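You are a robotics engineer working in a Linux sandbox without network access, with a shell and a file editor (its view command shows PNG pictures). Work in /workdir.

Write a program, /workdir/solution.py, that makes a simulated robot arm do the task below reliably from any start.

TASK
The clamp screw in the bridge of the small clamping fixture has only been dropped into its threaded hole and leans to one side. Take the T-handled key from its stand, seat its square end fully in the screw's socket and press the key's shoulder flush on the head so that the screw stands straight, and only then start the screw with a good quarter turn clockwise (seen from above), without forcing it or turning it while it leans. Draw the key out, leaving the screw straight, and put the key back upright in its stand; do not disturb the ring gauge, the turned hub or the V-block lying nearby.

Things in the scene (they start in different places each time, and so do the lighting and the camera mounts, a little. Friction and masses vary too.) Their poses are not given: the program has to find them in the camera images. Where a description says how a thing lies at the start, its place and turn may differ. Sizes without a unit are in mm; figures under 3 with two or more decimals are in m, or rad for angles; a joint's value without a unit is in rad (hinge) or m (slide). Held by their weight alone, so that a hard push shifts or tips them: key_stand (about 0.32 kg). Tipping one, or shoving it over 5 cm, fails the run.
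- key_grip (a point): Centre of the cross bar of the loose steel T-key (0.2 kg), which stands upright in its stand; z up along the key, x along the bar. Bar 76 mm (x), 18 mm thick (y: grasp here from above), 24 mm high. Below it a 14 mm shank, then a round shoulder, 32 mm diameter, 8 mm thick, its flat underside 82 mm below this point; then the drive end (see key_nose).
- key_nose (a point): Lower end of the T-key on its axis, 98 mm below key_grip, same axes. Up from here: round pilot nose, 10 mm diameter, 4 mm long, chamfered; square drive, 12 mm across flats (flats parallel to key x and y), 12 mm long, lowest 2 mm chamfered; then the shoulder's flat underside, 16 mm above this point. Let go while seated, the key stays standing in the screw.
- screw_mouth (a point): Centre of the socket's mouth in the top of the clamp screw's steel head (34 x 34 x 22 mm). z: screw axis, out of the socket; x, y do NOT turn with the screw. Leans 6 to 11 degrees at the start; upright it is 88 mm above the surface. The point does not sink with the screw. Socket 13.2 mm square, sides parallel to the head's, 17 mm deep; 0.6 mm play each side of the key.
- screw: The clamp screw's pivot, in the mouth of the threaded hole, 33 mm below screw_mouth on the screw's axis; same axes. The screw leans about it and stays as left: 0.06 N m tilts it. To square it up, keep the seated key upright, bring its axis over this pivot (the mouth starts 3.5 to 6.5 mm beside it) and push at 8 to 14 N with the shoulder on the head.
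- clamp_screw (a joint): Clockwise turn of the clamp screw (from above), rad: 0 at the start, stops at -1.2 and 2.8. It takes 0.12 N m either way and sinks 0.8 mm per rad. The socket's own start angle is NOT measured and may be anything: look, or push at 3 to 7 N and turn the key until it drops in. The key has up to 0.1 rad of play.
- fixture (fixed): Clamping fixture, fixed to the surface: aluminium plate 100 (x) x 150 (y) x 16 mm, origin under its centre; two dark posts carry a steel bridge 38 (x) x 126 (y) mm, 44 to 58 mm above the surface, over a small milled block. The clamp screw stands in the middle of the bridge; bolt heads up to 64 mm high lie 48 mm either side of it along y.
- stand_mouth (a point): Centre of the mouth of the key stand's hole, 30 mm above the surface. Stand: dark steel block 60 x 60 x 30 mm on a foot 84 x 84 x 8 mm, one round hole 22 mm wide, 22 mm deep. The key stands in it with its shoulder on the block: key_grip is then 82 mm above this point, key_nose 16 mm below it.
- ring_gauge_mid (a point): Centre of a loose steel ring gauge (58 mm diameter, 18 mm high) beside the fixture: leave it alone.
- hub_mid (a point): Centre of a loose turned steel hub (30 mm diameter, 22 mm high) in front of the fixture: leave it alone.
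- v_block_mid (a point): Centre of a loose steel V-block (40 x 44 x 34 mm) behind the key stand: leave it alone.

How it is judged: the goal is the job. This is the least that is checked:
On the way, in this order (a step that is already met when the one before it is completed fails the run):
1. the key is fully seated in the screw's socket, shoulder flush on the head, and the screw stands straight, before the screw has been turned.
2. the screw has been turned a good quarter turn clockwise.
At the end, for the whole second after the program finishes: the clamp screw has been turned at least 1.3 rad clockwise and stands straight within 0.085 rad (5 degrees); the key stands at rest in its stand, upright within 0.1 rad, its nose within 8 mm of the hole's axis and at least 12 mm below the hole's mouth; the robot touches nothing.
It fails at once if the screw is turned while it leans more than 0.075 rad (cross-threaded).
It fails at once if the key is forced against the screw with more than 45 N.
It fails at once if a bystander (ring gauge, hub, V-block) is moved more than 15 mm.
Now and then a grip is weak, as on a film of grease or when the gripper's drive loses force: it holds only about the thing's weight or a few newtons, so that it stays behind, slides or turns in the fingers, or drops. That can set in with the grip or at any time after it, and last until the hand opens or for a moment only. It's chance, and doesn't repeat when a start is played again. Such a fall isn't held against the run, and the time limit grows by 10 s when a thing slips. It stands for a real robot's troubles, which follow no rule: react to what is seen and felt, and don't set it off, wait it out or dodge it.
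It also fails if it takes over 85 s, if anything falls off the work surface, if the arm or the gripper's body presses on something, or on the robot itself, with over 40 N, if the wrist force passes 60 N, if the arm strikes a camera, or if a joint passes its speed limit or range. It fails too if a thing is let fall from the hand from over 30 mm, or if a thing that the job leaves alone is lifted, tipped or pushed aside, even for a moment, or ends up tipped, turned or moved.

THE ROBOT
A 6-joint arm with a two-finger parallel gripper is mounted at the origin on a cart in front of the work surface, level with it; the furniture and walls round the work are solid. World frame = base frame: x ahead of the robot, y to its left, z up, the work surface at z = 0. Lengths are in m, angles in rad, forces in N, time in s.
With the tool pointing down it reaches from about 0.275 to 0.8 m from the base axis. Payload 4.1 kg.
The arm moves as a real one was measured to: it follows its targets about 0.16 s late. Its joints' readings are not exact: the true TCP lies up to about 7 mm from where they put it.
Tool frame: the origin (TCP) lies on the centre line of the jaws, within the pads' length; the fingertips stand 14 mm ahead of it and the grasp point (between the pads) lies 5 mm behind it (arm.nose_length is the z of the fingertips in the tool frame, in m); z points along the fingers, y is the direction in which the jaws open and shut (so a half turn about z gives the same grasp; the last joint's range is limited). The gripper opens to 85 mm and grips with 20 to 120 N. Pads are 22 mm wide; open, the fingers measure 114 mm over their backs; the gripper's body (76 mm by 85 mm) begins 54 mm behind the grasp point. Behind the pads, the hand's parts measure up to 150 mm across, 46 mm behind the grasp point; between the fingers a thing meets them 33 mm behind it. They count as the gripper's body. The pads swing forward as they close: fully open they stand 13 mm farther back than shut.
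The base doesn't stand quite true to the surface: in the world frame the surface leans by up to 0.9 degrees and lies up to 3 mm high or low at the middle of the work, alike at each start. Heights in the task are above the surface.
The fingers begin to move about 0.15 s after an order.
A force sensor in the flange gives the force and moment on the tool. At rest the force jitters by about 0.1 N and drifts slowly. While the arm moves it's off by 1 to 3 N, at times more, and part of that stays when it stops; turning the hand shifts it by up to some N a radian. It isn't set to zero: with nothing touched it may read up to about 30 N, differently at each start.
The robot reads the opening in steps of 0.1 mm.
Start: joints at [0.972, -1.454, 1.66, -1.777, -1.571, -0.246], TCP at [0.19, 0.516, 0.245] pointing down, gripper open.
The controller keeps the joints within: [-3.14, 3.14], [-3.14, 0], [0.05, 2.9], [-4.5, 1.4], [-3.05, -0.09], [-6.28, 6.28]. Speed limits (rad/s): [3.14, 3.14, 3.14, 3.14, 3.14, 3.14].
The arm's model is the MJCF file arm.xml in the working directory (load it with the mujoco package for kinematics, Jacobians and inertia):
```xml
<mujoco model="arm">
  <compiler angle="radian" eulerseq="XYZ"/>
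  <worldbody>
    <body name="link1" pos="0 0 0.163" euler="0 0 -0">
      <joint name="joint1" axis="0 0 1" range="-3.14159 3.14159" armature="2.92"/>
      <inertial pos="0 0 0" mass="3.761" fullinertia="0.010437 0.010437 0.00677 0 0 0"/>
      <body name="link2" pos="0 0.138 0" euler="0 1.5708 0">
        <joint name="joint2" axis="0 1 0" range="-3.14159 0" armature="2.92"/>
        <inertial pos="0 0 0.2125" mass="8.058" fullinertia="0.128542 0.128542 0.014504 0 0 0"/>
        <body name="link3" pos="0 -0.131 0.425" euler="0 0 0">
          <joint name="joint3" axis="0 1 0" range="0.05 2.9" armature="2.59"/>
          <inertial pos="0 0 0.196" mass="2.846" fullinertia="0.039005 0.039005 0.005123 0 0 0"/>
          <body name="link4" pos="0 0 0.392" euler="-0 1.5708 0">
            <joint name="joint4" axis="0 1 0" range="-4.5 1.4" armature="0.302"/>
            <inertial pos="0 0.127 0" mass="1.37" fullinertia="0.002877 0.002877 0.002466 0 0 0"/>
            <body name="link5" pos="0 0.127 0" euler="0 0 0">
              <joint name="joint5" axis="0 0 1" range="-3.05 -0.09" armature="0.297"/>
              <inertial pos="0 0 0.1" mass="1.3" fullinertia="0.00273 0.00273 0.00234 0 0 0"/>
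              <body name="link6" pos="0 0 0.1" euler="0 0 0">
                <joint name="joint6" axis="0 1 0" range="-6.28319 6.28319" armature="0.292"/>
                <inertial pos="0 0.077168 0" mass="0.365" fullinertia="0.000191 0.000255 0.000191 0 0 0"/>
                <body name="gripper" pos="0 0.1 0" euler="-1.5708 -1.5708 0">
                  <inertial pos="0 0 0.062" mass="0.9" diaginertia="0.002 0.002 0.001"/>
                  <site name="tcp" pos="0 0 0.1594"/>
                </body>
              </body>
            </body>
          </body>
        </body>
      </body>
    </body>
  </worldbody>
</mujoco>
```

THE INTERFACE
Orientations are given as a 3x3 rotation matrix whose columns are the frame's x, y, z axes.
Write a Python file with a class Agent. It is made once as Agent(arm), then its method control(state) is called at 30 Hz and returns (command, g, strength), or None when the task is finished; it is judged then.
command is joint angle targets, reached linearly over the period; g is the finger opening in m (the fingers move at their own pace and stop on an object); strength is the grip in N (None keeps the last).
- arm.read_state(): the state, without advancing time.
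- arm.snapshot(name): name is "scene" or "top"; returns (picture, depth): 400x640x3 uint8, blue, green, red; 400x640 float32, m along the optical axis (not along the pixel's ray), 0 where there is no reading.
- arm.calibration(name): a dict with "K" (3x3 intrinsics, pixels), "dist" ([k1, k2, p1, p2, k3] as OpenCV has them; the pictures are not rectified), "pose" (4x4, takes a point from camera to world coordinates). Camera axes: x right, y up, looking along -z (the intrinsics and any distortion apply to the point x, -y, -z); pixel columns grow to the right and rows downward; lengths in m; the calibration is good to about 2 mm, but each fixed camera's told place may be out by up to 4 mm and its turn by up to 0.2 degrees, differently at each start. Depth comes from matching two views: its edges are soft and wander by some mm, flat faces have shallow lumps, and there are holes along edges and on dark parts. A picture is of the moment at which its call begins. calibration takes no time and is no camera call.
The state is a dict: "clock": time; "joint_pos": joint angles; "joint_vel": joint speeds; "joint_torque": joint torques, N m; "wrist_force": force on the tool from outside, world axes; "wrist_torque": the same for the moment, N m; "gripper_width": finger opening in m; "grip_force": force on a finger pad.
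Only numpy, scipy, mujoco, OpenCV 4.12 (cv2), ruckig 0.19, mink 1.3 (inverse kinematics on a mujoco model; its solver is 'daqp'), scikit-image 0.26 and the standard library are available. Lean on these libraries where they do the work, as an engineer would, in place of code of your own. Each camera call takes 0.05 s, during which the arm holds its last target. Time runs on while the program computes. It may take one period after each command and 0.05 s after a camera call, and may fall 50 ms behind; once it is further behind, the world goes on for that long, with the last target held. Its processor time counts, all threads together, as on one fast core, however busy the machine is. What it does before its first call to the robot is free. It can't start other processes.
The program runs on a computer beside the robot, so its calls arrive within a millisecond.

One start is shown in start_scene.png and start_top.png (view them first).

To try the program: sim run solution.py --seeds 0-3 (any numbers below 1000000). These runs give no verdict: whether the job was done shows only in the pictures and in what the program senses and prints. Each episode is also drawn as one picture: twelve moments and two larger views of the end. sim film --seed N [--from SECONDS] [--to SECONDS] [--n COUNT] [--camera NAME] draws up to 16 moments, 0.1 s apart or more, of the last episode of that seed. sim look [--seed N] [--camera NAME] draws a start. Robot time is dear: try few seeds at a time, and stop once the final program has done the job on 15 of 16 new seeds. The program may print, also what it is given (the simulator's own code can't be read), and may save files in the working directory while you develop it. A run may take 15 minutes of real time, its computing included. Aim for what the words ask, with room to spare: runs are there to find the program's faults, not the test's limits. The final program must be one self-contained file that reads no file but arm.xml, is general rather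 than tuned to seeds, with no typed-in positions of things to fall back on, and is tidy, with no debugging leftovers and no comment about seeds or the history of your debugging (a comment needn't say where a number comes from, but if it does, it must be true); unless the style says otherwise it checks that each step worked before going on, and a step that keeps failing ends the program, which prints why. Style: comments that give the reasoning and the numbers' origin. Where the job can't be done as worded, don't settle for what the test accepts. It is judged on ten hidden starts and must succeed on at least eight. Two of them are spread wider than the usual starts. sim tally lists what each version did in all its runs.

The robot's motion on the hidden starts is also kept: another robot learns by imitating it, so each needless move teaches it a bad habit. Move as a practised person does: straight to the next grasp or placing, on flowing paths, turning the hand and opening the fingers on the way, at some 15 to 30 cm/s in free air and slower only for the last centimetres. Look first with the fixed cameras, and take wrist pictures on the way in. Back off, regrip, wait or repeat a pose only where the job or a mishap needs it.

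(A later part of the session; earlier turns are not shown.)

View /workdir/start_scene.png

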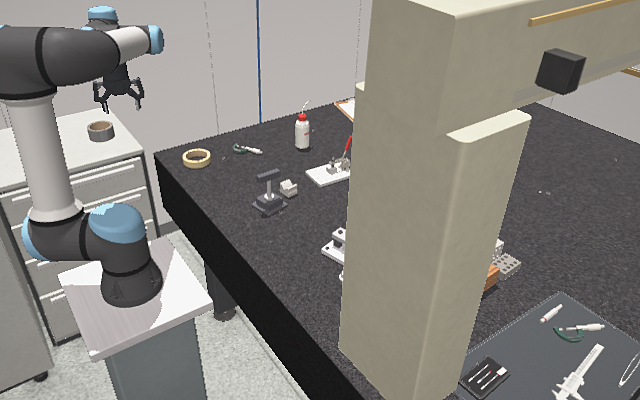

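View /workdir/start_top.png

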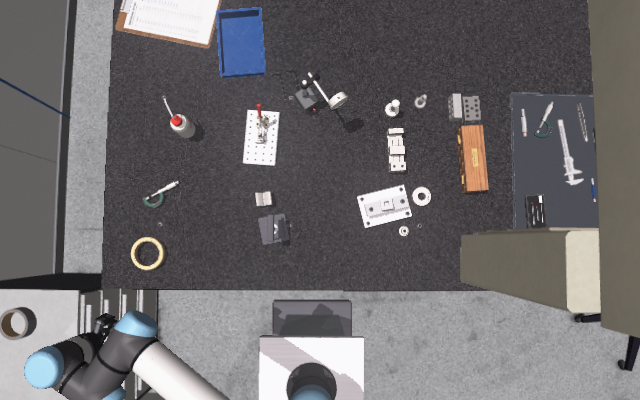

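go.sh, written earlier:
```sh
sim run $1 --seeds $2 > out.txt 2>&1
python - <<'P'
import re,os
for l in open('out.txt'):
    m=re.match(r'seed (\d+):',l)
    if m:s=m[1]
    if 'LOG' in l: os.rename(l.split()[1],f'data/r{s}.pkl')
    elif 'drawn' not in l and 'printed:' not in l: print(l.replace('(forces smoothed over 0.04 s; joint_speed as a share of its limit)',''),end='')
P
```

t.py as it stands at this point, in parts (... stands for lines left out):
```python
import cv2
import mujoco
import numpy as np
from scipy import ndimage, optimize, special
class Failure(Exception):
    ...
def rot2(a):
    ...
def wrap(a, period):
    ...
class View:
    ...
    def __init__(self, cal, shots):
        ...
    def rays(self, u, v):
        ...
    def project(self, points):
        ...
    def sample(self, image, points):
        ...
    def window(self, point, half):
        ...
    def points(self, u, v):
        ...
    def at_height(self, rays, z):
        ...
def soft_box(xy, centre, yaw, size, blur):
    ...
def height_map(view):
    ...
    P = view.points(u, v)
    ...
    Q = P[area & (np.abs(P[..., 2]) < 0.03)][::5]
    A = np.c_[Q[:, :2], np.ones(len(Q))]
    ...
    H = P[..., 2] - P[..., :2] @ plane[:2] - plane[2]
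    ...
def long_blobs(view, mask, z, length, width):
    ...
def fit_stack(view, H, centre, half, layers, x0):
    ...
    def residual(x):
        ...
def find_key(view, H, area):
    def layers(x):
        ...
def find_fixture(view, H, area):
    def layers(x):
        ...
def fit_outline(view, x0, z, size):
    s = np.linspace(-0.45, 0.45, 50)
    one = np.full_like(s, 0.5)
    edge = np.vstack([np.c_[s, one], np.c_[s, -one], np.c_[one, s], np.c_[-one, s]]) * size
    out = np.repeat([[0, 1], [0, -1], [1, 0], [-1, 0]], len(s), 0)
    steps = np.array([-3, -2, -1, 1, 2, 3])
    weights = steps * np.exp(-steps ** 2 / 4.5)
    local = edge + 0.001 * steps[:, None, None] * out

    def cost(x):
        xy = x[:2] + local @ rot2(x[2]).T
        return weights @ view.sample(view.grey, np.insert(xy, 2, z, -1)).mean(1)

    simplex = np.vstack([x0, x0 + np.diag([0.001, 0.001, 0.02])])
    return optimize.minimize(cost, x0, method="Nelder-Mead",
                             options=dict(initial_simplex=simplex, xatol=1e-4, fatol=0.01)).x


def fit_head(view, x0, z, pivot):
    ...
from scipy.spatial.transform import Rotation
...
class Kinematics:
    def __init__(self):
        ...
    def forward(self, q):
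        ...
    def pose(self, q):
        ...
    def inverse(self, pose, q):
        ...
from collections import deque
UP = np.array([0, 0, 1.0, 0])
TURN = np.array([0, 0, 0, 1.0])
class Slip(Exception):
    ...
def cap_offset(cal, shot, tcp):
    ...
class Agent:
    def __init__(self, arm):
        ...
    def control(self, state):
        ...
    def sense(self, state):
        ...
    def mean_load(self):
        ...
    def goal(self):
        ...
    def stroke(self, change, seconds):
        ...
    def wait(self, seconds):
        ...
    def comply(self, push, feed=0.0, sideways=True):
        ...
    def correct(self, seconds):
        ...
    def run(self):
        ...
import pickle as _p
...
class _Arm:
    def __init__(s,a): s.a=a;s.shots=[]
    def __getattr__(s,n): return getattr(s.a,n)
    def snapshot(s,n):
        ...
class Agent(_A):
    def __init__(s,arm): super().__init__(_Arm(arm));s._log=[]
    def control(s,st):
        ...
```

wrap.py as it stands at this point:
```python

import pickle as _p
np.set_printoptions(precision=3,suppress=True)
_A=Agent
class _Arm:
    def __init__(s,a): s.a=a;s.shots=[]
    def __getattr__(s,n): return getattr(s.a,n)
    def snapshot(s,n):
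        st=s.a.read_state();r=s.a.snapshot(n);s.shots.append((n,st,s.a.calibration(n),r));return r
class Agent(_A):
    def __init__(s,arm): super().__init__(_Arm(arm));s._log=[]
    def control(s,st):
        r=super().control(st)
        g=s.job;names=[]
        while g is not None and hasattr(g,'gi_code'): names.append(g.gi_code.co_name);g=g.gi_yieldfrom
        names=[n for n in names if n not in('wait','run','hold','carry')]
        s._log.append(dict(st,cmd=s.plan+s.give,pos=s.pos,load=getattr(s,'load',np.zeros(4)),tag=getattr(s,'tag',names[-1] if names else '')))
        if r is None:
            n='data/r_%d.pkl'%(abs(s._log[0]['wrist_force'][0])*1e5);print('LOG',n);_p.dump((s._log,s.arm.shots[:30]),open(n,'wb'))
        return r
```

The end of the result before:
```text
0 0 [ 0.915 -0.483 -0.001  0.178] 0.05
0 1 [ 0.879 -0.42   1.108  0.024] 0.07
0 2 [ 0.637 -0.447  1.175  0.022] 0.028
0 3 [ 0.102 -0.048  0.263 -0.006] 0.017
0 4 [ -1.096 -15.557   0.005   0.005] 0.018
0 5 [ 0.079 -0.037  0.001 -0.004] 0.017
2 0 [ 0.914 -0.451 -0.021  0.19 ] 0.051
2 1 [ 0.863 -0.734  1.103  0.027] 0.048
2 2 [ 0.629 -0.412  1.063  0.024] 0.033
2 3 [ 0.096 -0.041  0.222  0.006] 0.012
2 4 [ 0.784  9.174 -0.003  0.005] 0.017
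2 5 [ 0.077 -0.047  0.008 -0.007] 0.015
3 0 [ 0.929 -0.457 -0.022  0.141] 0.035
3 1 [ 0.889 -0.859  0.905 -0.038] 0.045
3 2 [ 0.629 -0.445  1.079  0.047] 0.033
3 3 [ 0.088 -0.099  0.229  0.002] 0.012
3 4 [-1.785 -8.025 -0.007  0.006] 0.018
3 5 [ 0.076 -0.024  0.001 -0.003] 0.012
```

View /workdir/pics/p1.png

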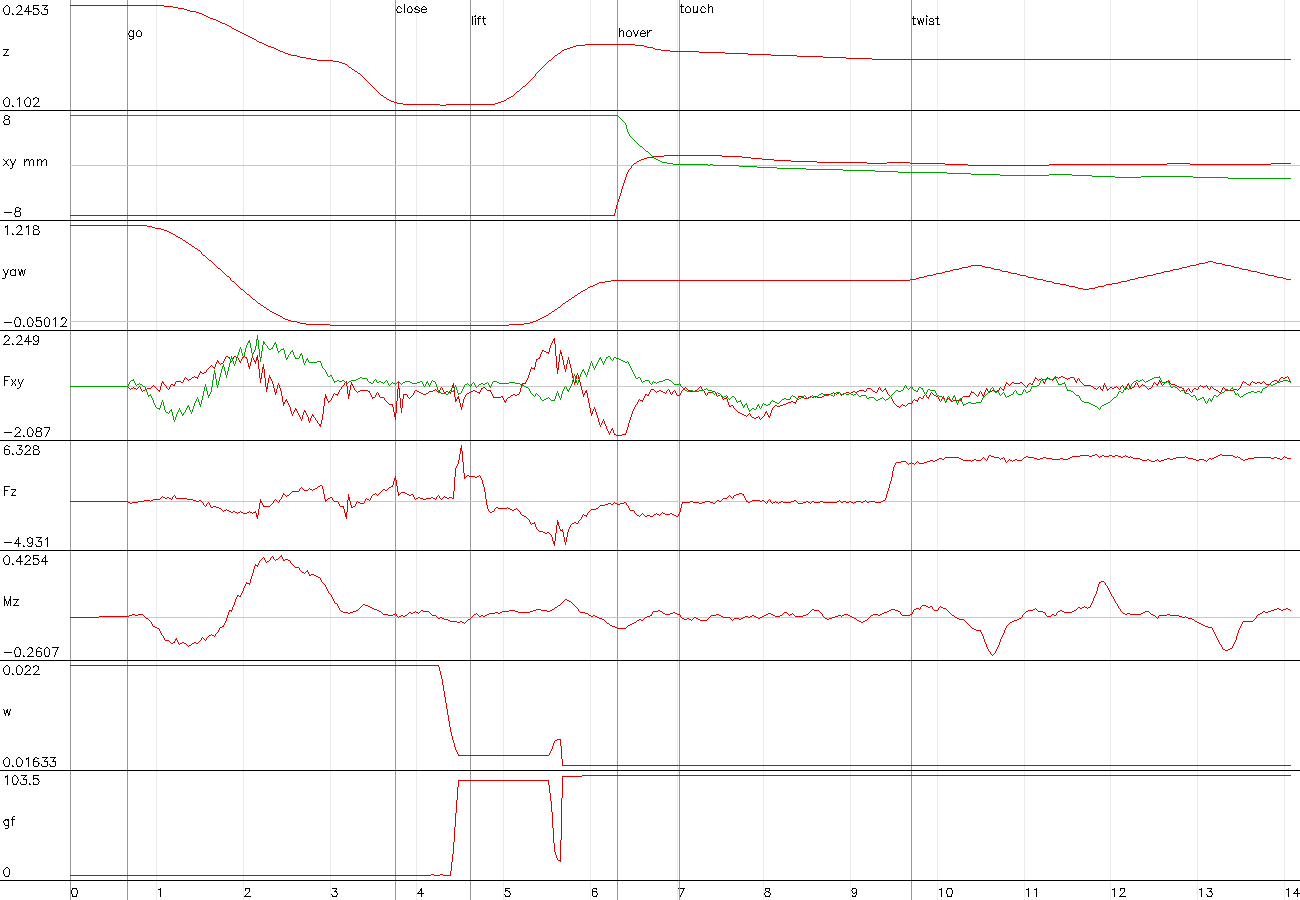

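```bash
cd /workdir; cat > solution.py <<'E'
"""Square up a leaning clamp screw with a T-key, start it, and put the key back.

The top camera finds the key, the fixture and the socket. It also sees the cap on
the arm's wrist, which ties the camera's coordinates to the arm's. The last
millimetres are done by feel, the hand giving way to the forces on the key.
Units are m, rad, N and s. Sizes are the task's unless marked as measured.
"""
from collections import deque

import cv2
import mujoco
import numpy as np
from scipy import ndimage, optimize, special
from scipy.spatial.transform import Rotation

DT = 1 / 30

# Level faces as seen from above: (height over the surface, (length, width)).
FOOT = 0.008, (0.084, 0.084)
BLOCK = 0.030, (0.060, 0.060)
PLATE = 0.016, (0.150, 0.100)
BRIDGE = 0.058, (0.126, 0.038)
HEAD = 0.088, (0.034, 0.034)
BAR_SIZE = 0.076, 0.018
BAR_TOP = 0.012          # the bar's top over its centre
SHANK = 0.082            # the bar's centre over the shoulder's underside
DRIVE = 0.016            # the nose under the shoulder
PIVOT_DEPTH = 0.033      # the screw's pivot under the socket's mouth

# The blue cap on the last wrist joint. It is 0.2594 from the TCP up to that joint
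# (arm.xml); the height and radius of its rim were measured in top pictures.
CAP_HEIGHT = 0.2594 + 0.044
CAP_RADIUS = 0.038

GRIP = 100               # firm, so that side loads on the nose don't swing the key
OPENING = 0.050          # 16 mm of room each side of the bar
REACH_PAST = 0.011       # TCP under the bar's centre: high on the pads, room to slide
# The fingers flex more the nearer their tips they are loaded, so the opening read
# falls as the key slides down: measured, 0.06 mm per mm.
FLEX = 0.06

SEEK_PUSH = 4            # the task asks for 3 to 7 N while seeking the socket
SEAT_PUSH = 12           # and for 8 to 14 N to square the screw up
SCREW_TURN = 1.6         # a good quarter turn
KEY_PLAY = 0.2           # lost at worst, from one flank of the socket to the other
PITCH = 0.0008           # the screw's sink per rad
MAX_MISHAPS = 5

# A hand pose is (x, y, z, yaw, tilt x, tilt y): the hand points down, is turned by
# the yaw and then tipped by the level rotation vector (tilt x, tilt y).
UP, YAW = np.eye(6)[2:4]


class Failure(Exception):
    """The job can't go on; the text says why."""


class Mishap(Exception):
    """A step went wrong with the key still in the hand."""


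class KeyLost(Mishap):
    """The key is not in the hand."""


def rot2(angle):
    c, s = np.cos(angle), np.sin(angle)
    return np.array([[c, -s], [s, c]])


def wrap(angle, period):
    return (angle + period / 2) % period - period / 2


def level(xy):
    """The pose change for a level shift."""
    return np.r_[xy, 0, 0, 0, 0]


def travel_time(change):
    """Time for a move in free air: some 20 cm/s on average, at most 1 rad/s."""
    return max(0.6 + np.linalg.norm(change[:3]) / 0.3, np.linalg.norm(change[3:]))


# ---------------------------------------------------------------------- seeing

class View:
    """The mean of a few pictures from a fixed camera, with its geometry."""

    def __init__(self, cal, shots):
        self.K, self.dist = cal["K"], cal["dist"]
        self.R = cal["pose"][:3, :3] * [1, -1, -1]  # to OpenCV's camera axes
        self.eye = cal["pose"][:3, 3]
        self.colour = np.mean([s[0] for s in shots], 0, np.float32)
        self.grey = cv2.cvtColor(self.colour, cv2.COLOR_BGR2GRAY)
        self.depths = [s[1] for s in shots]

    def rays(self, u, v):
        """World directions through pixels, scaled to unit depth."""
        uv = np.stack([u, v], -1).astype(float)
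        flat = cv2.undistortPoints(uv.reshape(-1, 1, 2), self.K, self.dist)
        return flat.reshape(uv.shape) @ self.R[:, :2].T + self.R[:, 2]

    def at_height(self, u, v, z):
        """Where the rays through pixels meet the level z."""
        rays = self.rays(u, v)
        return self.eye[:2] + rays[..., :2] * (z - self.eye[2]) / rays[..., 2:]

    def project(self, points):
        local = (np.reshape(points, (-1, 3)) - self.eye) @ self.R
        uv = cv2.projectPoints(local, np.zeros(3), np.zeros(3), self.K, self.dist)[0]
        return uv[:, 0].T

    def window(self, point, half):
        """Columns and rows of the square of pixels round a world point."""
        u, v = np.rint(self.project(point)[:, 0]).astype(int)
        rows, columns = self.grey.shape
        return np.meshgrid(np.arange(max(u - half, 0), min(u + half + 1, columns)),
                           np.arange(max(v - half, 0), min(v + half + 1, rows)))

    def wrist_offset(self, tcp):
        """Where the upright hand is seen, less where the joints put it; or None.

        Only the half of the cap's outline away from the camera is used: that is
        the rim itself, while the near half also shows the cap's side.
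        """
        rim = tcp + [0, 0, CAP_HEIGHT]
        u, v = self.window(rim, 30)
        blue, green, red = self.colour[v, u].transpose(2, 0, 1)
        # Measured: about 0.17 on the cap's rim and about 0 on grey things.
        tint = (np.minimum(blue, green) - red) / (green + 20)
        labels, count = ndimage.label(ndimage.binary_opening(tint > 0.08))
        if count == 0:
            return None
        cap = labels == 1 + np.argmax(np.bincount(labels.ravel())[1:])
        xy = self.at_height(u[cap], v[cap], rim[2]) - rim[:2]
        angles = np.radians(np.arange(0, 360, 5))
        normals = np.c_[np.cos(angles), np.sin(angles)]
        normals = normals[normals @ (rim - self.eye)[:2] > -0.04]
        overhang = (xy @ normals.T).max(0) - CAP_RADIUS
        offset = np.linalg.lstsq(normals, overhang, rcond=None)[0]
        is_round = np.std(normals @ offset - overhang) < 0.0012
        return offset if is_round and np.hypot(*offset) < 0.02 else None


class Survey(View):
    """A top view with each pixel's height over the surface, to find things in.

    Depth tells which thing is which and places it to 2 or 3 mm; the edges in the
    colour picture, which don't wander, then refine the place.
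    """

    def __init__(self, cal, shots):
        super().__init__(cal, shots)
        readings = np.count_nonzero(self.depths, axis=0)
        depth = np.sum(self.depths, 0) / np.where(readings, readings, np.nan)
        v, u = np.indices(depth.shape)
        cloud = self.eye + self.rays(u, v) * depth[..., None]
        self.in_reach = (cloud[..., 0] > 0.25) & (np.hypot(cloud[..., 0], cloud[..., 1]) < 0.85)
        low = cloud[self.in_reach & (np.abs(cloud[..., 2]) < 0.03)][::5]
        terms = np.c_[low[:, :2], np.ones(len(low))]
        bare = np.ones(len(low), bool)
        for tolerance in (0.015, 0.008, 0.005, 0.005):
            plane = np.linalg.lstsq(terms[bare], low[bare, 2], rcond=None)[0]
            bare = np.abs(terms @ plane - low[:, 2]) < tolerance
        self.slope = plane[:2]
        self.height = cloud[..., 2] - cloud[..., :2] @ self.slope - plane[2]

    def oblongs(self, low, high, z, size):
        """Centre and heading of each patch of about this size between two heights."""
        labels, _ = ndimage.label(self.in_reach & (self.height > low) & (self.height < high))
        for v, u in ndimage.value_indices(labels, ignore_value=0).values():
            if not 40 < len(u) < 2000:
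                continue
            xy = self.at_height(u, v, z)
            variances, axes = np.linalg.eigh(np.cov(xy.T))
            width, length = np.sqrt(12 * np.abs(variances))  # as for a filled rectangle
            if abs(length - size[0]) < 0.3 * size[0] and abs(width - size[1]) < 0.015:
                yield xy.mean(0), np.arctan2(axes[1, 1], axes[0, 1])

    def fit_faces(self, faces, start):
        """Fit level rectangles to the heights; return (mean misfit, parameters).

        faces(x) lists (height, size, centre, heading), lowest first. Two more
        unknowns take up the depth's fattened edges and its local height error.
        """
        u, v = self.window([*start[:2], faces(start)[-1][0] * 2 / 3], 24)
        seen = np.isfinite(self.height[v, u])
        u, v = u[seen], v[seen]
        hits = [self.at_height(u, v, face[0]) for face in faces(start)]
        blur = 0.0025  # about a pixel

        def misfit(x):
            model = np.zeros(len(u))
            for xy, (z, size, centre, heading) in zip(hits, faces(x)):
                inside = np.add(size, x[-2]) / 2 - np.abs((xy - centre) @ rot2(heading))
                model += special.ndtr(inside / blur).prod(1) * (z - model)
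            return model + x[-1] - self.height[v, u]

        x = np.r_[start, 0, 0]
        if np.median(np.abs(misfit(x))) > 0.015:  # plainly some other thing
            return np.inf, x
        fit = optimize.least_squares(misfit, x, loss="soft_l1", f_scale=0.005,
                                     x_scale="jac", max_nfev=15, ftol=1e-4)
        return np.mean(np.abs(fit.fun)), fit.x

    def best_fit(self, name, faces, starts):
        """The best of the fits from several starts. True ones miss by 2 to 4 mm."""
        misfit, x = min((self.fit_faces(faces, np.array(s)) for s in starts),
                        key=lambda fit: fit[0], default=(np.inf, None))
        if misfit > 0.010:
            raise Failure(f"the top camera doesn't show {name}")
        return x

    def fit_outline(self, z, size, centre, heading, contrast=1):
        """Refine (x, y, heading) of a rectangle lighter (-1: darker) than its ground."""
        along = np.linspace(-0.45, 0.45, 40)
        outward = np.repeat([[0, 1], [0, -1], [1, 0], [-1, 0]], len(along), 0)
        edge = (outward / 2 + np.abs(outward[:, ::-1]) * np.tile(along, 4)[:, None]) * size
        across = np.array([-3, -2, -1, 1, 2, 3])  # mm; weighted to give the edge's slope
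        weights = contrast * across * np.exp(-across ** 2 / 4.5)
        probes = edge + 0.001 * across[:, None, None] * outward

        def cost(x):
            u, v = self.project(np.insert(x[:2] + probes @ rot2(x[2]).T, 2, z, -1))
            grey = ndimage.map_coordinates(self.grey, [v, u], order=1, mode="nearest")
            return weights @ grey.reshape(len(across), -1).mean(1)

        x = np.r_[centre, heading]
        simplex = np.vstack([x, x + np.diag([0.001, 0.001, 0.02])])
        return optimize.minimize(cost, x, method="Nelder-Mead", options=dict(
            initial_simplex=simplex, xatol=1e-4, fatol=0.01)).x

    def key_in_stand(self):
        """The stand's centre and the heading of the key's bar."""
        top = BLOCK[0] + SHANK + BAR_TOP

        def faces(x):
            return [(*FOOT, x[:2], x[3]), (*BLOCK, x[:2], x[3]), (top, BAR_SIZE, x[:2], x[2])]

        x = self.best_fit("the key in its stand", faces, [
            [*centre, heading, turn] for turn in (0, np.pi / 4)
            for centre, heading in self.oblongs(top - 0.04, top + 0.025, top, BAR_SIZE)])
        centre = self.fit_outline(*FOOT, x[:2], x[3])[:2]
        # The dark foot has faint edges: don't follow a shadow away from it.
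        return centre if np.hypot(*(centre - x[:2])) < 0.006 else x[:2], x[2]

    def screw(self):
        """The screw's pivot, its socket's mouth and the socket's heading."""
        def faces(x):
            return [(*PLATE, x[:2], x[2]), (*BRIDGE, x[:2], x[2]), (*HEAD, x[3:5], x[5])]

        x = self.best_fit("the fixture", faces, [
            [*centre, heading, *centre, heading + turn] for turn in (0, np.pi / 4)
            for centre, heading in self.oblongs(0.04, 0.11, *BRIDGE)])
        return self.fit_outline(*PLATE, x[:2], x[2])[:2], *self.socket(x[3:5], x[5])

    def socket(self, centre, heading):
        """Refine the head's centre and heading.

        The head is some 12 pixels wide: an evenly lit square band between the
        socket's rim and its own edge, which are darker or shadowed. Poses on a grid
        are weighted by how well they explain which pixels differ from the band.
        """
        u, v = self.window([*centre, HEAD[0]], 10)
        xy = self.at_height(u, v, HEAD[0]) - centre
        radius, grey = np.linalg.norm(xy, axis=-1), self.grey[v, u]
        band = grey[(radius > 0.009) & (radius < 0.016)]
        commonest = band[np.argmax((np.abs(band - band[:, None]) < 2).sum(0))]
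        xy, grey = xy[radius < 0.029], grey[radius < 0.029]
        differs = 1 - np.exp(-((grey - commonest) / 6) ** 2)

        steps = np.linspace(-0.007, 0.007, 29)
        shifts = np.stack(np.meshgrid(steps, steps), -1).reshape(-1, 2)
        turns = np.radians(np.arange(-44, 45, 2))
        scores = []
        for turn in turns:
            p, s = xy @ rot2(heading + turn), shifts @ rot2(heading + turn)
            mm = 1000 * np.maximum(np.abs(p[:, 0] - s[:, :1]), np.abs(p[:, 1] - s[:, 1:]))
            # A pixel is likely to differ at the rim (6.6 mm) and at the edge (17 mm).
            chance = np.interp(mm, [4, 6, 7.5, 10, 14, 16.5, 18, 20],
                               [0.55, 0.85, 0.85, 0.05, 0.05, 0.8, 0.8, 0.55])
            fit = np.log(chance * differs + (1 - chance) * (1 - differs)).sum(1)
            scores.append(fit - 0.5 * (turn / 0.2) ** 2)  # depth's heading counts too
        weights = special.softmax(np.array(scores) / 2)
        return centre + weights.sum(0) @ shifts, heading + weights.sum(1) @ turns

    def bar_over(self, place, shoulder_height):
        """Centre and heading of the bar of a key that stands at this place, or None."""
        z = shoulder_height + SHANK
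        for centre, heading in self.oblongs(z - 0.028, z + 0.035, z, BAR_SIZE):
            if np.hypot(*(centre - place)) < 0.045:
                return centre, heading
        return None


# ---------------------------------------------------------- moving and feeling

class ArmModel:
    """Kinematics and dynamics from arm.xml."""

    def __init__(self):
        self.model = mujoco.MjModel.from_xml_path("arm.xml")
        # Fitted to the joint torques read during moves in free air.
        self.model.dof_armature[:] *= 0.72
        self.model.dof_damping[:] = [0.5, 0.5, 0.5, 0.05, 0.05, 0.05]
        self.data = mujoco.MjData(self.model)

    def forward(self, q):
        self.data.qpos[:] = q
        mujoco.mj_kinematics(self.model, self.data)
        return self.data.site_xpos[0].copy(), self.data.site_xmat[0].reshape(3, 3).copy()

    def jacobian(self, point):
        J = np.zeros((6, 6))
        mujoco.mj_comPos(self.model, self.data)
        mujoco.mj_jac(self.model, self.data, J[:3], J[3:], point, self.model.site_bodyid[0])
        return J

    def inverse(self, pose, q):
        """Joint angles for a pose, by Newton steps from the last period's angles."""
        goal = Rotation.from_rotvec([*pose[4:], 0]) * Rotation.from_euler("xz", [np.pi, pose[3]])
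        for _ in range(2):
            p, R = self.forward(q)
            error = np.r_[pose[:3] - p, (goal * Rotation.from_matrix(R.T)).as_rotvec()]
            q = q + np.linalg.solve(self.jacobian(p), error)
        return q

    def load(self, before, state, after):
        """Force on the key's lower end and moment about the vertical, at `state`.

        Taken from the joint torques, less what moves the arm itself. Measured, this
        is good to 0.1 N at low speed and, unlike the flange sensor, doesn't shift
        when the hand turns, which matters while the screw is being started.
        """
        t0, t1 = state["clock"] - before["clock"], after["clock"] - state["clock"]
        v0 = (state["joint_pos"] - before["joint_pos"]) / t0
        v1 = (after["joint_pos"] - state["joint_pos"]) / t1
        self.data.qpos[:] = state["joint_pos"]
        self.data.qvel[:] = (v0 + v1) / 2
        self.data.qacc[:] = 2 * (v1 - v0) / (t0 + t1)
        mujoco.mj_inverse(self.model, self.data)
        J = self.jacobian(self.data.site_xpos[0] - [0, 0, SHANK])[[0, 1, 2, 5]]
        return np.linalg.lstsq(J.T, self.data.qfrc_inverse - state["joint_torque"], rcond=None)[0]


class Hand:
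    """The hand's target pose and what it feels.

    The target is `plan + give`. The plan is a sum of minimum-jerk strokes, which
    round their corners where they overlap; the give is how far the hand has yielded.
    """

    def __init__(self, model, state):
        self.model = model
        self.q = state["joint_pos"].copy()
        self.pos, R = model.forward(self.q)
        self.plan = np.r_[self.pos, np.arctan2(R[1, 0], R[0, 0]), 0, 0]
        self.strokes = []
        self.give = np.zeros(6)
        self.gives = deque([np.zeros(6)] * 7, maxlen=7)
        self.opening = OPENING
        self.states = deque(maxlen=3)
        self.loads = deque([np.zeros(4)], maxlen=8)
        self.tare = np.zeros(4)

    def sense(self, state):
        self.states.append(state)
        self.pos = self.model.forward(state["joint_pos"])[0]
        if len(self.states) == 3:
            self.loads.append(self.model.load(*self.states))

    def command(self):
        for stroke in self.strokes:
            self.plan += stroke.popleft()
        self.strokes = [stroke for stroke in self.strokes if stroke]
        self.gives.append(self.give.copy())
        self.q = self.model.inverse(self.plan + self.give, self.q)
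        return self.q, self.opening, GRIP

    @property
    def state(self):
        return self.states[-1]

    @property
    def load(self):
        return self.loads[-1] - self.tare

    @property
    def side_load(self):
        return np.hypot(*self.load[:2])

    @property
    def goal(self):
        """The target once the strokes under way have ended."""
        return self.plan + self.give + sum(np.sum(stroke, 0) for stroke in self.strokes)

    def stroke(self, change, seconds):
        t = np.linspace(0, 1, round(seconds / DT) + 1)
        self.strokes.append(deque(np.outer(np.diff(t ** 3 * (10 - 15 * t + 6 * t * t)), change)))

    def brake(self):
        """Give up the strokes under way and slow to rest at 1 m/s2 or 8 rad/s2."""
        step = sum((stroke[0] for stroke in self.strokes), np.zeros(6))
        periods = max(np.linalg.norm(step[:3]), np.linalg.norm(step[3:]) / 8) / DT ** 2
        self.strokes = [deque(np.outer(np.linspace(1, 0, 2 + int(periods))[1:], step))]

    # The force felt now answers the target of some five periods ago, so both force
    # laws correct from that older give. Their stiffnesses, 5 N/mm sideways and
    # 10 N/mm downward, are about what was measured at the held key.

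    def yield_sideways(self):
        felt_at = np.mean(list(self.gives)[:5], 0)[:2]
        self.give[:2] += 0.5 * (felt_at + self.load[:2] / 5000 - self.give[:2])

    def press(self, force, speed=0):
        """Push down with this force; until something is felt, sink at this speed."""
        if speed and self.load[2] < 0.3 * force:
            self.give[2] -= speed * DT
        else:
            felt_at = np.mean(list(self.gives)[:5], 0)[2]
            self.give[2] += 0.5 * (felt_at + (self.load[2] - force) / 10000 - self.give[2])


def periods(seconds):
    return range(round(seconds / DT))


def wait(seconds):
    for _ in periods(seconds):
        yield


# --------------------------------------------------------------------- the job

class Agent:
    """Each step is a generator that yields once a period and returns the next step."""

    def __init__(self, arm):
        self.arm = arm
        self.model = ArmModel()
        self.hand = None
        self.job = self.run()
        # Places are kept in the top camera's coordinates; less `offset` they are the arm's.
        self.offset = np.zeros(2)
        self.stand = self.pivot = self.mouth = self.socket_heading = self.slope = None
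        self.key_pose = None         # the hand pose in which to take the key
        self.key_in_screw = False
        self.screw_touched = False   # since it was last seen
        self.held_width = None       # the opening read when the key was taken
        self.slipped = False         # since the key was taken
        self.turned = 0.0            # the least that the screw has been turned

    def control(self, state):
        if self.hand is None:
            self.hand = Hand(self.model, state)
        self.hand.sense(state)
        trouble = self.grip_trouble()
        try:
            if trouble:
                self.job.throw(trouble)
            else:
                next(self.job)
        except StopIteration:
            return None
        except Failure as why:
            print("Stopped:", why)
            return None
        return self.hand.command()

    def run(self):
        step, mishaps = self.survey, 0
        while step:
            try:
                step = yield from step()
            except Mishap as mishap:
                print(f"{self.hand.state['clock']:.1f} s, {step.__name__}: {mishap}")
                mishaps += 1
                if mishaps > MAX_MISHAPS:
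                    raise Failure(f"too many mishaps, the last: {mishap}") from mishap
                self.hand.brake()
                step = self.remedy(step, mishap)

    def remedy(self, step, mishap):
        """The step to go on with. A key that has slipped may sit askew in the hand,
        so it is stood up, in the screw or in its stand, and taken afresh."""
        if isinstance(mishap, KeyLost) or step == self.seat:
            return self.find_key
        if step == self.turn:
            return self.regrip
        return self.draw_out if step in (self.insert, self.draw_out) else self.put_back

    # ---- the key in the hand

    def grip_trouble(self):
        """A mishap of the grip that shows in this period, if any."""
        if self.held_width is None:
            return None
        width, force = self.hand.state["gripper_width"], self.hand.state["grip_force"]
        if width < BAR_SIZE[1] / 2:
            self.held_width = None
            return KeyLost("the key has left the fingers")
        # Two steps of the reading; one can be rounding.
        if not self.slipped and (force < GRIP / 2 or abs(width - self.held_width) > 0.00016):
            self.slipped = True
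            return Mishap("the key slipped in the fingers")
        return None

    def slide(self):
        """How far the key has slid down the pads, from the fingers' flex."""
        return np.clip((self.held_width - self.hand.state["gripper_width"]) / FLEX, 0, 0.035)

    def grip_height(self, place, shoulder_height):
        """The TCP's height on a key whose shoulder is this high over the surface."""
        return self.slope @ (place - self.stand) + shoulder_height + SHANK - REACH_PAST

    def depth(self):
        """How far the nose is under the socket's mouth: DRIVE when seated.

        The key is taken at grip_height, so a height error that is the same at the
        stand and at the screw drops out; measured, about 1 mm remains.
        """
        return self.grip_height(self.pivot, HEAD[0]) + DRIVE - self.hand.pos[2]

    def standing_pose(self, place, shoulder_height, heading, lean=(0, 0), lever=SHANK):
        """The hand pose on a key that stands at a place, leaning about a point
        `lever` under its bar; `lean` is the level part of the key's axis."""
        arm = lever - REACH_PAST
        z = self.grip_height(place, shoulder_height) - arm * np.dot(lean, lean) / 2
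        return np.r_[place + arm * np.array(lean), z, heading, -lean[1], lean[0]]

    def sight_wrist(self):
        """Measure the camera-to-arm offset here and bend the path to suit."""
        tcp = self.model.forward(self.arm.read_state()["joint_pos"])[0]
        offset = View(self.arm.calibration("top"), [self.arm.snapshot("top")]).wrist_offset(tcp)
        if offset is not None:
            self.hand.stroke(level(self.offset - offset), 0.4)
            self.offset = offset

    def look(self):
        # Four pictures halve the depth's noise.
        return Survey(self.arm.calibration("top"), [self.arm.snapshot("top") for _ in range(4)])

    def let_go(self):
        self.held_width = None
        self.hand.opening = OPENING
        yield from wait(0.3)

    def grasp(self):
        """Close on the key, gently near it, so that a pad that meets it first
        slides it to the middle instead of knocking it."""
        hand = self.hand
        for _ in range(3):
            for opening in np.r_[np.linspace(0.045, 0.028, 5), np.linspace(0.027, 0.016, 10)]:
                hand.opening = opening
                yield
            hand.opening = 0
            yield from wait(0.4)
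            if hand.state["gripper_width"] < BAR_SIZE[1] / 2:
                raise KeyLost("the fingers closed on nothing")
            if hand.state["grip_force"] > GRIP / 2 and hand.state["gripper_width"] < 0.020:
                self.held_width, self.slipped = hand.state["gripper_width"], False
                return
            print(f"{hand.state['clock']:.1f} s, grasp: no firm hold, gripping again")
            yield from self.let_go()
        raise KeyLost("the fingers get no firm hold of the key")

    def spiral(self, dropped_in, pitch, reach):
        """Slide the nose outward in a spiral until it finds the hole."""
        hand = self.hand
        angle, last = 0.0, np.zeros(2)
        while not dropped_in():
            radius = pitch * (1 / 3 + angle / (2 * np.pi))
            if radius > reach or hand.side_load > 6:
                raise Mishap("the key's nose doesn't find the hole")
            if hand.load[2] > 1:  # unsupported, the nose is sinking in: let it
                angle += 2.5 * pitch * DT / radius
                point = min(angle, 1) * radius * rot2(angle)[:, 0]
                hand.plan += level(point - last)
                last = point
            hand.press(3, 0.005)  # the lightest push, so as not to drag the screw over
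            yield

    # ---- the steps

    def survey(self):
        scene = self.look()
        self.slope = scene.slope
        self.stand, heading = scene.key_in_stand()
        self.pivot, self.mouth, self.socket_heading = scene.screw()
        self.key_pose = self.standing_pose(self.stand, BLOCK[0], heading)
        yield
        return self.fetch

    def fetch(self):
        """Swing over to the key, come down along its axis and take it."""
        hand = self.hand
        change = self.key_pose - level(self.offset) - hand.goal
        change[3] = wrap(change[3], np.pi)
        # From 65 mm back the fingertips clear the bar's top by 28 mm.
        back = np.r_[Rotation.from_rotvec([*self.key_pose[4:], 0]).apply([0, 0, 0.065]), 0, 0, 0]
        seconds = travel_time(change + back)
        hand.stroke(change + back, seconds)
        yield from wait(seconds - 0.45)
        hand.stroke(-back, 1.1)
        yield from wait(0.25)
        if not self.key_pose[4:].any():
            self.sight_wrist()
        yield from wait(0.7)
        yield from self.grasp()
        return self.with_key()

    def with_key(self):
        """The step that follows a grasp."""
        if self.key_in_screw:
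            return self.seat if self.turned < SCREW_TURN else self.draw_out
        return self.bring if self.turned < SCREW_TURN else self.put_back

    def bring(self):
        """Lift the key from its stand and carry it to just over the socket."""
        hand = self.hand
        over = self.grip_height(self.pivot, HEAD[0]) + DRIVE + 0.014
        hand.stroke(UP * (over - hand.goal[2]) - np.r_[0, 0, 0, 0, hand.goal[4:]], 1.1)
        yield from wait(0.5)  # by now the nose is well out of the stand
        change = level(self.mouth - self.offset - hand.goal[:2])
        change[3] = wrap(self.socket_heading - hand.goal[3], np.pi / 2)
        seconds = travel_time(change) + 0.1
        hand.stroke(change, seconds)
        yield from wait(seconds - 0.1)
        self.sight_wrist()
        hand.stroke(-0.007 * UP, 0.35)
        for _ in periods(0.7):
            hand.give -= 0.005 * DT * UP
            yield
        # Sinking steadily and touching nothing yet: the moment to zero the force.
        hand.tare = np.median(hand.loads, 0)
        return self.insert

    def insert(self):
        """Lower the key until its square is in the socket.

        Where it stops tells what holds it up: at depth 0 the nose is on the head,
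        at 4 to 6 mm the pilot is in and the square's corners are on the rim.
        """
        hand = self.hand
        self.screw_touched = True
        yield from self.sink()
        if self.depth() < 0.0025:
            yield from self.spiral(lambda: self.depth() > 0.003, 0.003, 0.009)
            yield from self.sink()
        if not self.square_is_in():
            yield from self.wiggle()
        self.key_in_screw = True
        # The key now marks the mouth, so the pivot is the seen lean away from it.
        hand.stroke(level(self.pivot - self.mouth), 1.2)
        return self.seat

    def square_is_in(self):
        return self.depth() > 0.008

    def sink(self):
        """Go down, giving way to the chamfers, until the square is in or the key rests."""
        hand, heights = self.hand, deque(maxlen=10)
        for _ in periods(6):
            heights.append(hand.pos[2])
            resting = len(heights) == 10 and np.ptp(heights) < 0.0001
            if self.square_is_in() or (resting and hand.load[2] > SEEK_PUSH / 2):
                return
            hand.yield_sideways()
            hand.press(SEEK_PUSH, 0.006)
            yield

    def wiggle(self):
        """Turn the key to and fro on the rim until the square drops in.

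        It turns only while the rim carries it and turns back at half the moment
        that the screw takes, so that the leaning screw is not driven.
        """
        hand = self.hand
        middle = hand.plan[3]
        moments = deque([hand.state["wrist_torque"][2]] * 12, maxlen=12)
        for end in middle + np.array([0.17, -0.2, 0.8, -0.8]):  # at last, a whole quarter turn
            way = np.sign(end - hand.plan[3])
            for count in periods(10):
                if self.square_is_in():
                    return
                moments.append(hand.state["wrist_torque"][2])
                rise = np.mean(list(moments)[-2:]) - np.mean(list(moments)[:6])
                if way * (end - hand.plan[3]) < 0 or (count > 20 and -way * rise > 0.06):
                    break
                if hand.load[2] > 0.7 * SEEK_PUSH:
                    hand.plan += way * 0.2 * DT * YAW
                hand.yield_sideways()
                hand.press(SEEK_PUSH, 0.006)
                yield
        raise Mishap("the square doesn't drop into the socket")

    def seat(self):
        """Press the shoulder flush on the head.

        On a leaning head the shoulder bears on one edge, 16 mm out: 0.19 N m against
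        the 0.06 that tilts the screw, and the rest pulls the key towards the pivot.
        So full push at full depth with no side load means flush and straight.
        """
        hand = self.hand
        if np.hypot(*hand.goal[4:]) > 1e-6:  # taken leaning: swing it up about the pivot
            upright = self.standing_pose(self.pivot, HEAD[0], hand.goal[3])
            hand.stroke(upright - level(self.offset) - hand.goal, 1.0)
        heights = deque(maxlen=9)
        for _ in periods(7):
            if self.depth() > DRIVE + 0.004:
                raise Mishap("the fingers slide down the key")
            if hand.load[2] > SEAT_PUSH - 1.5 and hand.side_load < 0.6 and not hand.strokes:
                heights.append(hand.pos[2])
            else:
                heights.clear()
            if len(heights) == 9 and np.ptp(heights) < 0.0001 and self.depth() > DRIVE - 0.003:
                return self.turn
            hand.yield_sideways()
            hand.press(SEAT_PUSH, 0.006)
            yield
        raise Mishap("the shoulder doesn't come flush on the head")

    def turn(self):
        """Turn clockwise, the push keeping the screw straight."""
        hand = self.hand
        angle = SCREW_TURN - self.turned + KEY_PLAY
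        seconds = 0.8 + angle
        start_yaw, start_z, before = hand.plan[3], hand.pos[2], self.turned
        hand.stroke(-angle * (YAW + PITCH * UP), seconds)
        yaws, moments = deque([start_yaw] * 6, maxlen=6), []
        for _ in periods(seconds + 0.1):
            yaws.append(hand.plan[3])
            swept = start_yaw - yaws[0]  # the arm is five periods behind its target
            # The screw leaning by 0.05 rad would lift the shoulder by 0.8 mm.
            if abs(hand.pos[2] - start_z + PITCH * swept) > 0.0008 or hand.load[2] < SEAT_PUSH / 2:
                raise Mishap("the key doesn't stay pressed flush")
            if swept > KEY_PLAY:
                moments.append(hand.load[3])
                self.turned = min(before + swept - KEY_PLAY, SCREW_TURN - 0.05)
                if np.mean(moments[-5:]) > 0.6:
                    raise Failure("the screw binds, taking five times the moment it should")
            hand.yield_sideways()
            hand.press(SEAT_PUSH)
            yield
        if np.mean(moments) < 0.04:  # a third of what the screw takes
            self.turned = before
            raise KeyLost("the key turned without the screw")
        self.turned = SCREW_TURN
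        # Ease back inside the play, so that the flats don't drag on the way out.
        hand.stroke(0.07 * YAW, 0.3)
        for _ in periods(0.25):
            hand.yield_sideways()
            hand.press(8)
            yield
        return self.draw_out

    def draw_out(self):
        """Lift the key straight out, giving way sideways to leave the screw as it is."""
        hand = self.hand
        clear = self.grip_height(self.pivot, HEAD[0]) + DRIVE + 0.022 + self.slide()
        hand.stroke(UP * (clear - hand.goal[2]), 1.1)
        while self.depth() + self.slide() > -0.002 and hand.strokes:
            if hand.load[2] < -20:
                raise Failure("the key is stuck in the socket")
            hand.yield_sideways()
            yield
        self.key_in_screw = False
        return self.put_back

    def put_back(self):
        """Carry the key to its stand and set its shoulder down on the block."""
        hand = self.hand
        home = self.grip_height(self.stand, BLOCK[0])

        def gap():  # between the shoulder and the block
            return hand.pos[2] - home - self.slide()

        change = level(self.stand - self.offset - hand.goal[:2])
        change[4:] = -hand.goal[4:]
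        seconds = travel_time(change) + 0.1
        hand.stroke(change, seconds)
        far = np.hypot(*change[:2]) > 0.04
        if far:
            clear = self.grip_height(self.pivot, HEAD[0]) + DRIVE + 0.014 + self.slide()
            hand.stroke(UP * max(clear - hand.goal[2], 0), 0.4)
            yield from wait(seconds - 0.55)
        hand.stroke(UP * min(home + self.slide() + DRIVE + 0.006 - hand.goal[2], 0), 1.0)
        yield from wait(0.45)
        if far:
            self.sight_wrist()
        yield from wait(0.4)

        resting = 0
        for _ in periods(8):
            hand.yield_sideways()
            hand.press(SEEK_PUSH, 0.016 if gap() > 0.006 else 0.005)
            resting = resting + 1 if hand.load[2] > SEEK_PUSH / 2 else 0
            if gap() < -0.008 or (resting > 3 and gap() < DRIVE / 2):
                return self.leave if self.turned >= SCREW_TURN else self.start_again
            if resting > 15:  # the nose stands on the block, beside the hole
                landed = hand.pos[2]
                yield from self.spiral(lambda: hand.pos[2] < landed - 0.003, 0.006, 0.02)
            yield
        raise Mishap("the key doesn't go down into its stand")

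    def leave(self):
        yield from self.let_go()
        self.hand.stroke(0.065 * UP, 0.7)
        yield from wait(0.85)

    # ---- after a mishap

    def start_again(self):
        """The key is back in its stand with the job undone."""
        yield
        return self.find_key if self.screw_touched else self.regrip

    def regrip(self):
        """Let the key stand where it is and take it again at the proper height."""
        hand = self.hand
        place = (self.pivot, HEAD[0]) if self.key_in_screw else (self.stand, BLOCK[0])
        yield from self.let_go()
        hand.stroke(UP * (self.grip_height(*place) - hand.goal[2]), 0.4)
        yield from wait(0.3)
        yield from self.grasp()
        return self.with_key()

    def find_key(self):
        """Draw the empty hand out of the camera's way and see where the key is."""
        hand = self.hand
        yield from self.let_go()
        above = self.grip_height(self.pivot, HEAD[0]) + 0.075
        hand.stroke(UP * (above - hand.goal[2]), 0.9)
        yield from wait(0.6)
        # Drawn in to x = 0.29 the hand hides little but the cart and the table's edge.
        change = np.r_[0.29 - hand.goal[0], 0, 0, 0, -hand.goal[4:]]
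        hand.stroke(change, travel_time(change))
        yield from wait(travel_time(change))
        scene = self.look()

        bar = scene.bar_over(self.pivot, HEAD[0])
        self.key_in_screw = bar is not None
        if self.key_in_screw:
            # The key rests flush on the head, so its lean is the screw's.
            x = scene.fit_outline(HEAD[0] + SHANK, BAR_SIZE, *bar, contrast=-1)
            lever = SHANK + PIVOT_DEPTH
            lean = (x[:2] - self.pivot) / lever
            self.key_pose = self.standing_pose(self.pivot, HEAD[0], x[2], lean, lever)
            return self.fetch
        if scene.bar_over(self.stand, BLOCK[0]) is None:
            raise Failure("the key has fallen")
        if self.turned >= SCREW_TURN:
            return None
        self.stand, heading = scene.key_in_stand()
        self.pivot, self.mouth, self.socket_heading = scene.screw()
        self.screw_touched = False
        self.key_pose = self.standing_pose(self.stand, BLOCK[0], heading)
        return self.fetch
E
cat > wrap.py <<'E'

import pickle as _p
np.set_printoptions(precision=2,suppress=True)
_A=Agent
class _Arm:
    def __init__(s,a): s.a=a;s.shots=[]
    def __getattr__(s,n): return getattr(s.a,n)
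    def snapshot(s,n):
        st=s.a.read_state();r=s.a.snapshot(n);s.shots.append((n,st,s.a.calibration(n),r));return r
class Agent(_A):
    def __init__(s,arm): super().__init__(_Arm(arm));s._log=[];s._tag='';s._line=[];s._t0=0;s._h0=None
    def inject(s,r,tag,t): return r
    def control(s,st):
        r=super().control(st);h=s.hand
        g=s.job;names=[]
        while g is not None and hasattr(g,'gi_code'): names.append(g.gi_code.co_name);g=g.gi_yieldfrom
        names=[n for n in names if n not in('wait','run')];tag=names[-1] if names else ''
        if tag!=s._tag:
            s._t0=st['clock'];x='%s@%.1f'%(tag,st['clock'])
            if s._h0 is None and s.mouth is not None: s._h0=s.socket_heading;print('stand',s.stand,'pivot',s.pivot,'lean',(s.mouth-s.pivot)*1e3)
            if tag in('spiral','wiggle','seat'): x+='(d%.1f e%s y%.2f)'%(s.depth()*1e3,(h.pos[:2]+s.offset-s.mouth)*1e3,wrap(h.plan[3]-s.socket_heading,np.pi/2))
            if tag=='turn': x+='(d%.1f e%s)'%(s.depth()*1e3,(h.pos[:2]+s.offset-s.pivot)*1e3)
            if tag=='grasp': x+='(off%s tilt%s)'%(s.offset*1e3,h.goal[4:])
            if tag=='leave': x+='(%.1f)'%(1e3*(h.pos[2]-s.grip_height(s.stand,.03)))
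            s._line.append(x);s._tag=tag
        s._log.append(dict(st,cmd=h.plan+h.give,pos=h.pos,load=h.load,tag=tag))
        if r is None:
            print(' '.join(s._line))
            try:
                sc=s.look();s.arm.snapshot('scene');p,m,a=sc.screw();print('END lean mm',(m-s.pivot)*1e3,'turn~%.2f'%(1.7+wrap(s._h0-a-1.7,np.pi/2)))
            except Failure as e: print('END',e)
            n='data/r_%d.pkl'%(abs(s._log[0]['wrist_force'][0])*1e5);print('LOG',n);_p.dump((s._log,s.arm.shots[:30]),open(n,'wb'))
            return None
        return s.inject(r,tag,st['clock']-s._t0)
E
cat solution.py wrap.py > t.py; bash go.sh t.py 4-11
```

```text
seed 4: ran (22.47 s, 0.7 s of it while the program computed)
  peaks : {'wrist_N': 10.54, 'joint_speed': 0.41}
    stand [0.51 0.21] pivot [ 0.58 -0.1 ] lean [2.88 3.62]
    survey@0.0 fetch@0.6 grasp@3.3(off[-4.77  2.79] tilt[0. 0.]) bring@4.2 sink@7.1 seat@9.3(d8.1 e[-1.59  0.79] y0.00) turn@11.6(d15.9 e[-1.54  1.34]) draw_out@14.6 put_back@15.3 let_go@19.5 leave@19.8(0.1) @20.6
    END lean mm [ 0.99 -0.53] turn~1.64
seed 5: ran (22.66 s, 0.62 s of it while the program computed)
  peaks : {'wrist_N': 9.96, 'joint_speed': 0.6}
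    stand [0.5  0.05] pivot [ 0.55 -0.18] lean [4.8  2.74]
    survey@0.0 fetch@0.6 grasp@3.6(off[-1.71  3.03] tilt[0. 0.]) bring@4.5 sink@7.2 seat@9.3(d8.0 e[-1.33  1.15] y0.00) turn@12.1(d15.8 e[-1.6   1.65]) draw_out@15.1 put_back@15.8 let_go@19.7 leave@20.0(0.2) @20.8
    END lean mm [ 0.51 -0.53] turn~1.64
seed 6: ran (21.77 s, 0.54 s of it while the program computed)
  peaks : {'wrist_N': 11.38, 'joint_speed': 0.45}
    stand [0.52 0.16] pivot [ 0.44 -0.09] lean [1.42 4.18]
    survey@0.0 fetch@0.6 grasp@3.4(off[-1.89  2.18] tilt[0. 0.]) bring@4.3 sink@7.0 seat@9.1(d8.2 e[-0.52  0.55] y0.00) turn@11.3(d16.7 e[0.31 2.04]) draw_out@14.2 put_back@15.0 let_go@18.9 leave@19.2(0.1) @20.1
    END the top camera doesn't show the fixture
seed 7: ran (22.12 s, 0.62 s of it while the program computed)
  peaks : {'wrist_N': 10.77, 'joint_speed': 0.4}
    stand [0.48 0.18] pivot [ 0.48 -0.05] lean [1.58 3.72]
    survey@0.0 fetch@0.6 grasp@3.3(off[-2.17  2.29] tilt[0. 0.]) bring@4.2 sink@6.8 seat@8.9(d8.2 e[ 0.04 -0.06] y0.00) turn@11.4(d16.1 e[-0.03 -0.85]) draw_out@14.3 put_back@15.0 let_go@19.2 leave@19.5(0.2) @20.3
    END lean mm [ 0.17 -0.38] turn~1.62
seed 8: ran (21.82 s, 0.62 s of it while the program computed)
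  peaks : {'wrist_N': 11.96, 'joint_speed': 0.67}
    stand [0.49 0.08] pivot [ 0.51 -0.14] lean [-3.71  3.48]
    survey@0.0 fetch@0.6 grasp@3.6(off[-2.26  1.91] tilt[0. 0.]) bring@4.5 sink@7.0 seat@9.1(d8.0 e[-0.46  0.48] y0.00) turn@11.3(d16.0 e[-1.03  0.82]) draw_out@14.3 put_back@15.0 let_go@18.9 leave@19.2(0.1) @20.0
    END lean mm [ 0.55 -0.07] turn~1.63
seed 9: ran (22.86 s, 0.56 s of it while the program computed)
  peaks : {'wrist_N': 10.96, 'joint_speed': 0.41}
    stand [0.5  0.28] pivot [ 0.49 -0.07] lean [3.24 4.67]
    survey@0.0 fetch@0.6 grasp@3.1(off[2.47 4.92] tilt[0. 0.]) bring@4.0 sink@6.9 seat@9.0(d8.2 e[-0.27 -0.27] y0.00) turn@11.9(d16.7 e[-0.82 -0.84]) draw_out@14.9 put_back@15.6 let_go@19.9 leave@20.2(-0.0) @21.1
    END lean mm [ 0.44 -0.37] turn~1.62
seed 10: ran (22.63 s, 0.6 s of it while the program computed)
  peaks : {'wrist_N': 11.1, 'joint_speed': 0.41}
    stand [0.42 0.08] pivot [ 0.5  -0.25] lean [0.32 2.77]
    survey@0.0 fetch@0.6 grasp@3.4(off[-0.12  3.1 ] tilt[0. 0.]) bring@4.3 sink@7.3 seat@9.3(d8.0 e[-0.19  0.2 ] y0.00) turn@11.8(d14.6 e[-0.62 -1.31]) draw_out@14.7 put_back@15.4 let_go@19.7 leave@20.0(0.3) @20.9
    END lean mm [ 0.27 -0.8 ] turn~1.59
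seed 11: ran (23.28 s, 0.55 s of it while the program computed)
  peaks : {'wrist_N': 10.16, 'joint_speed': 0.41}
    stand [0.45 0.2 ] pivot [ 0.59 -0.17] lean [4.   2.81]
    survey@0.0 fetch@0.6 grasp@3.1(off[-7.52  2.42] tilt[0. 0.]) bring@4.0 sink@7.2 seat@9.6(d8.0 e[-1.28  1.7 ] y0.00) turn@12.3(d15.3 e[-1.7   1.77]) draw_out@15.2 put_back@15.9 let_go@20.4 leave@20.6(0.2) @21.5
    END lean mm [ 0.83 -0.72] turn~1.61
8 run
```

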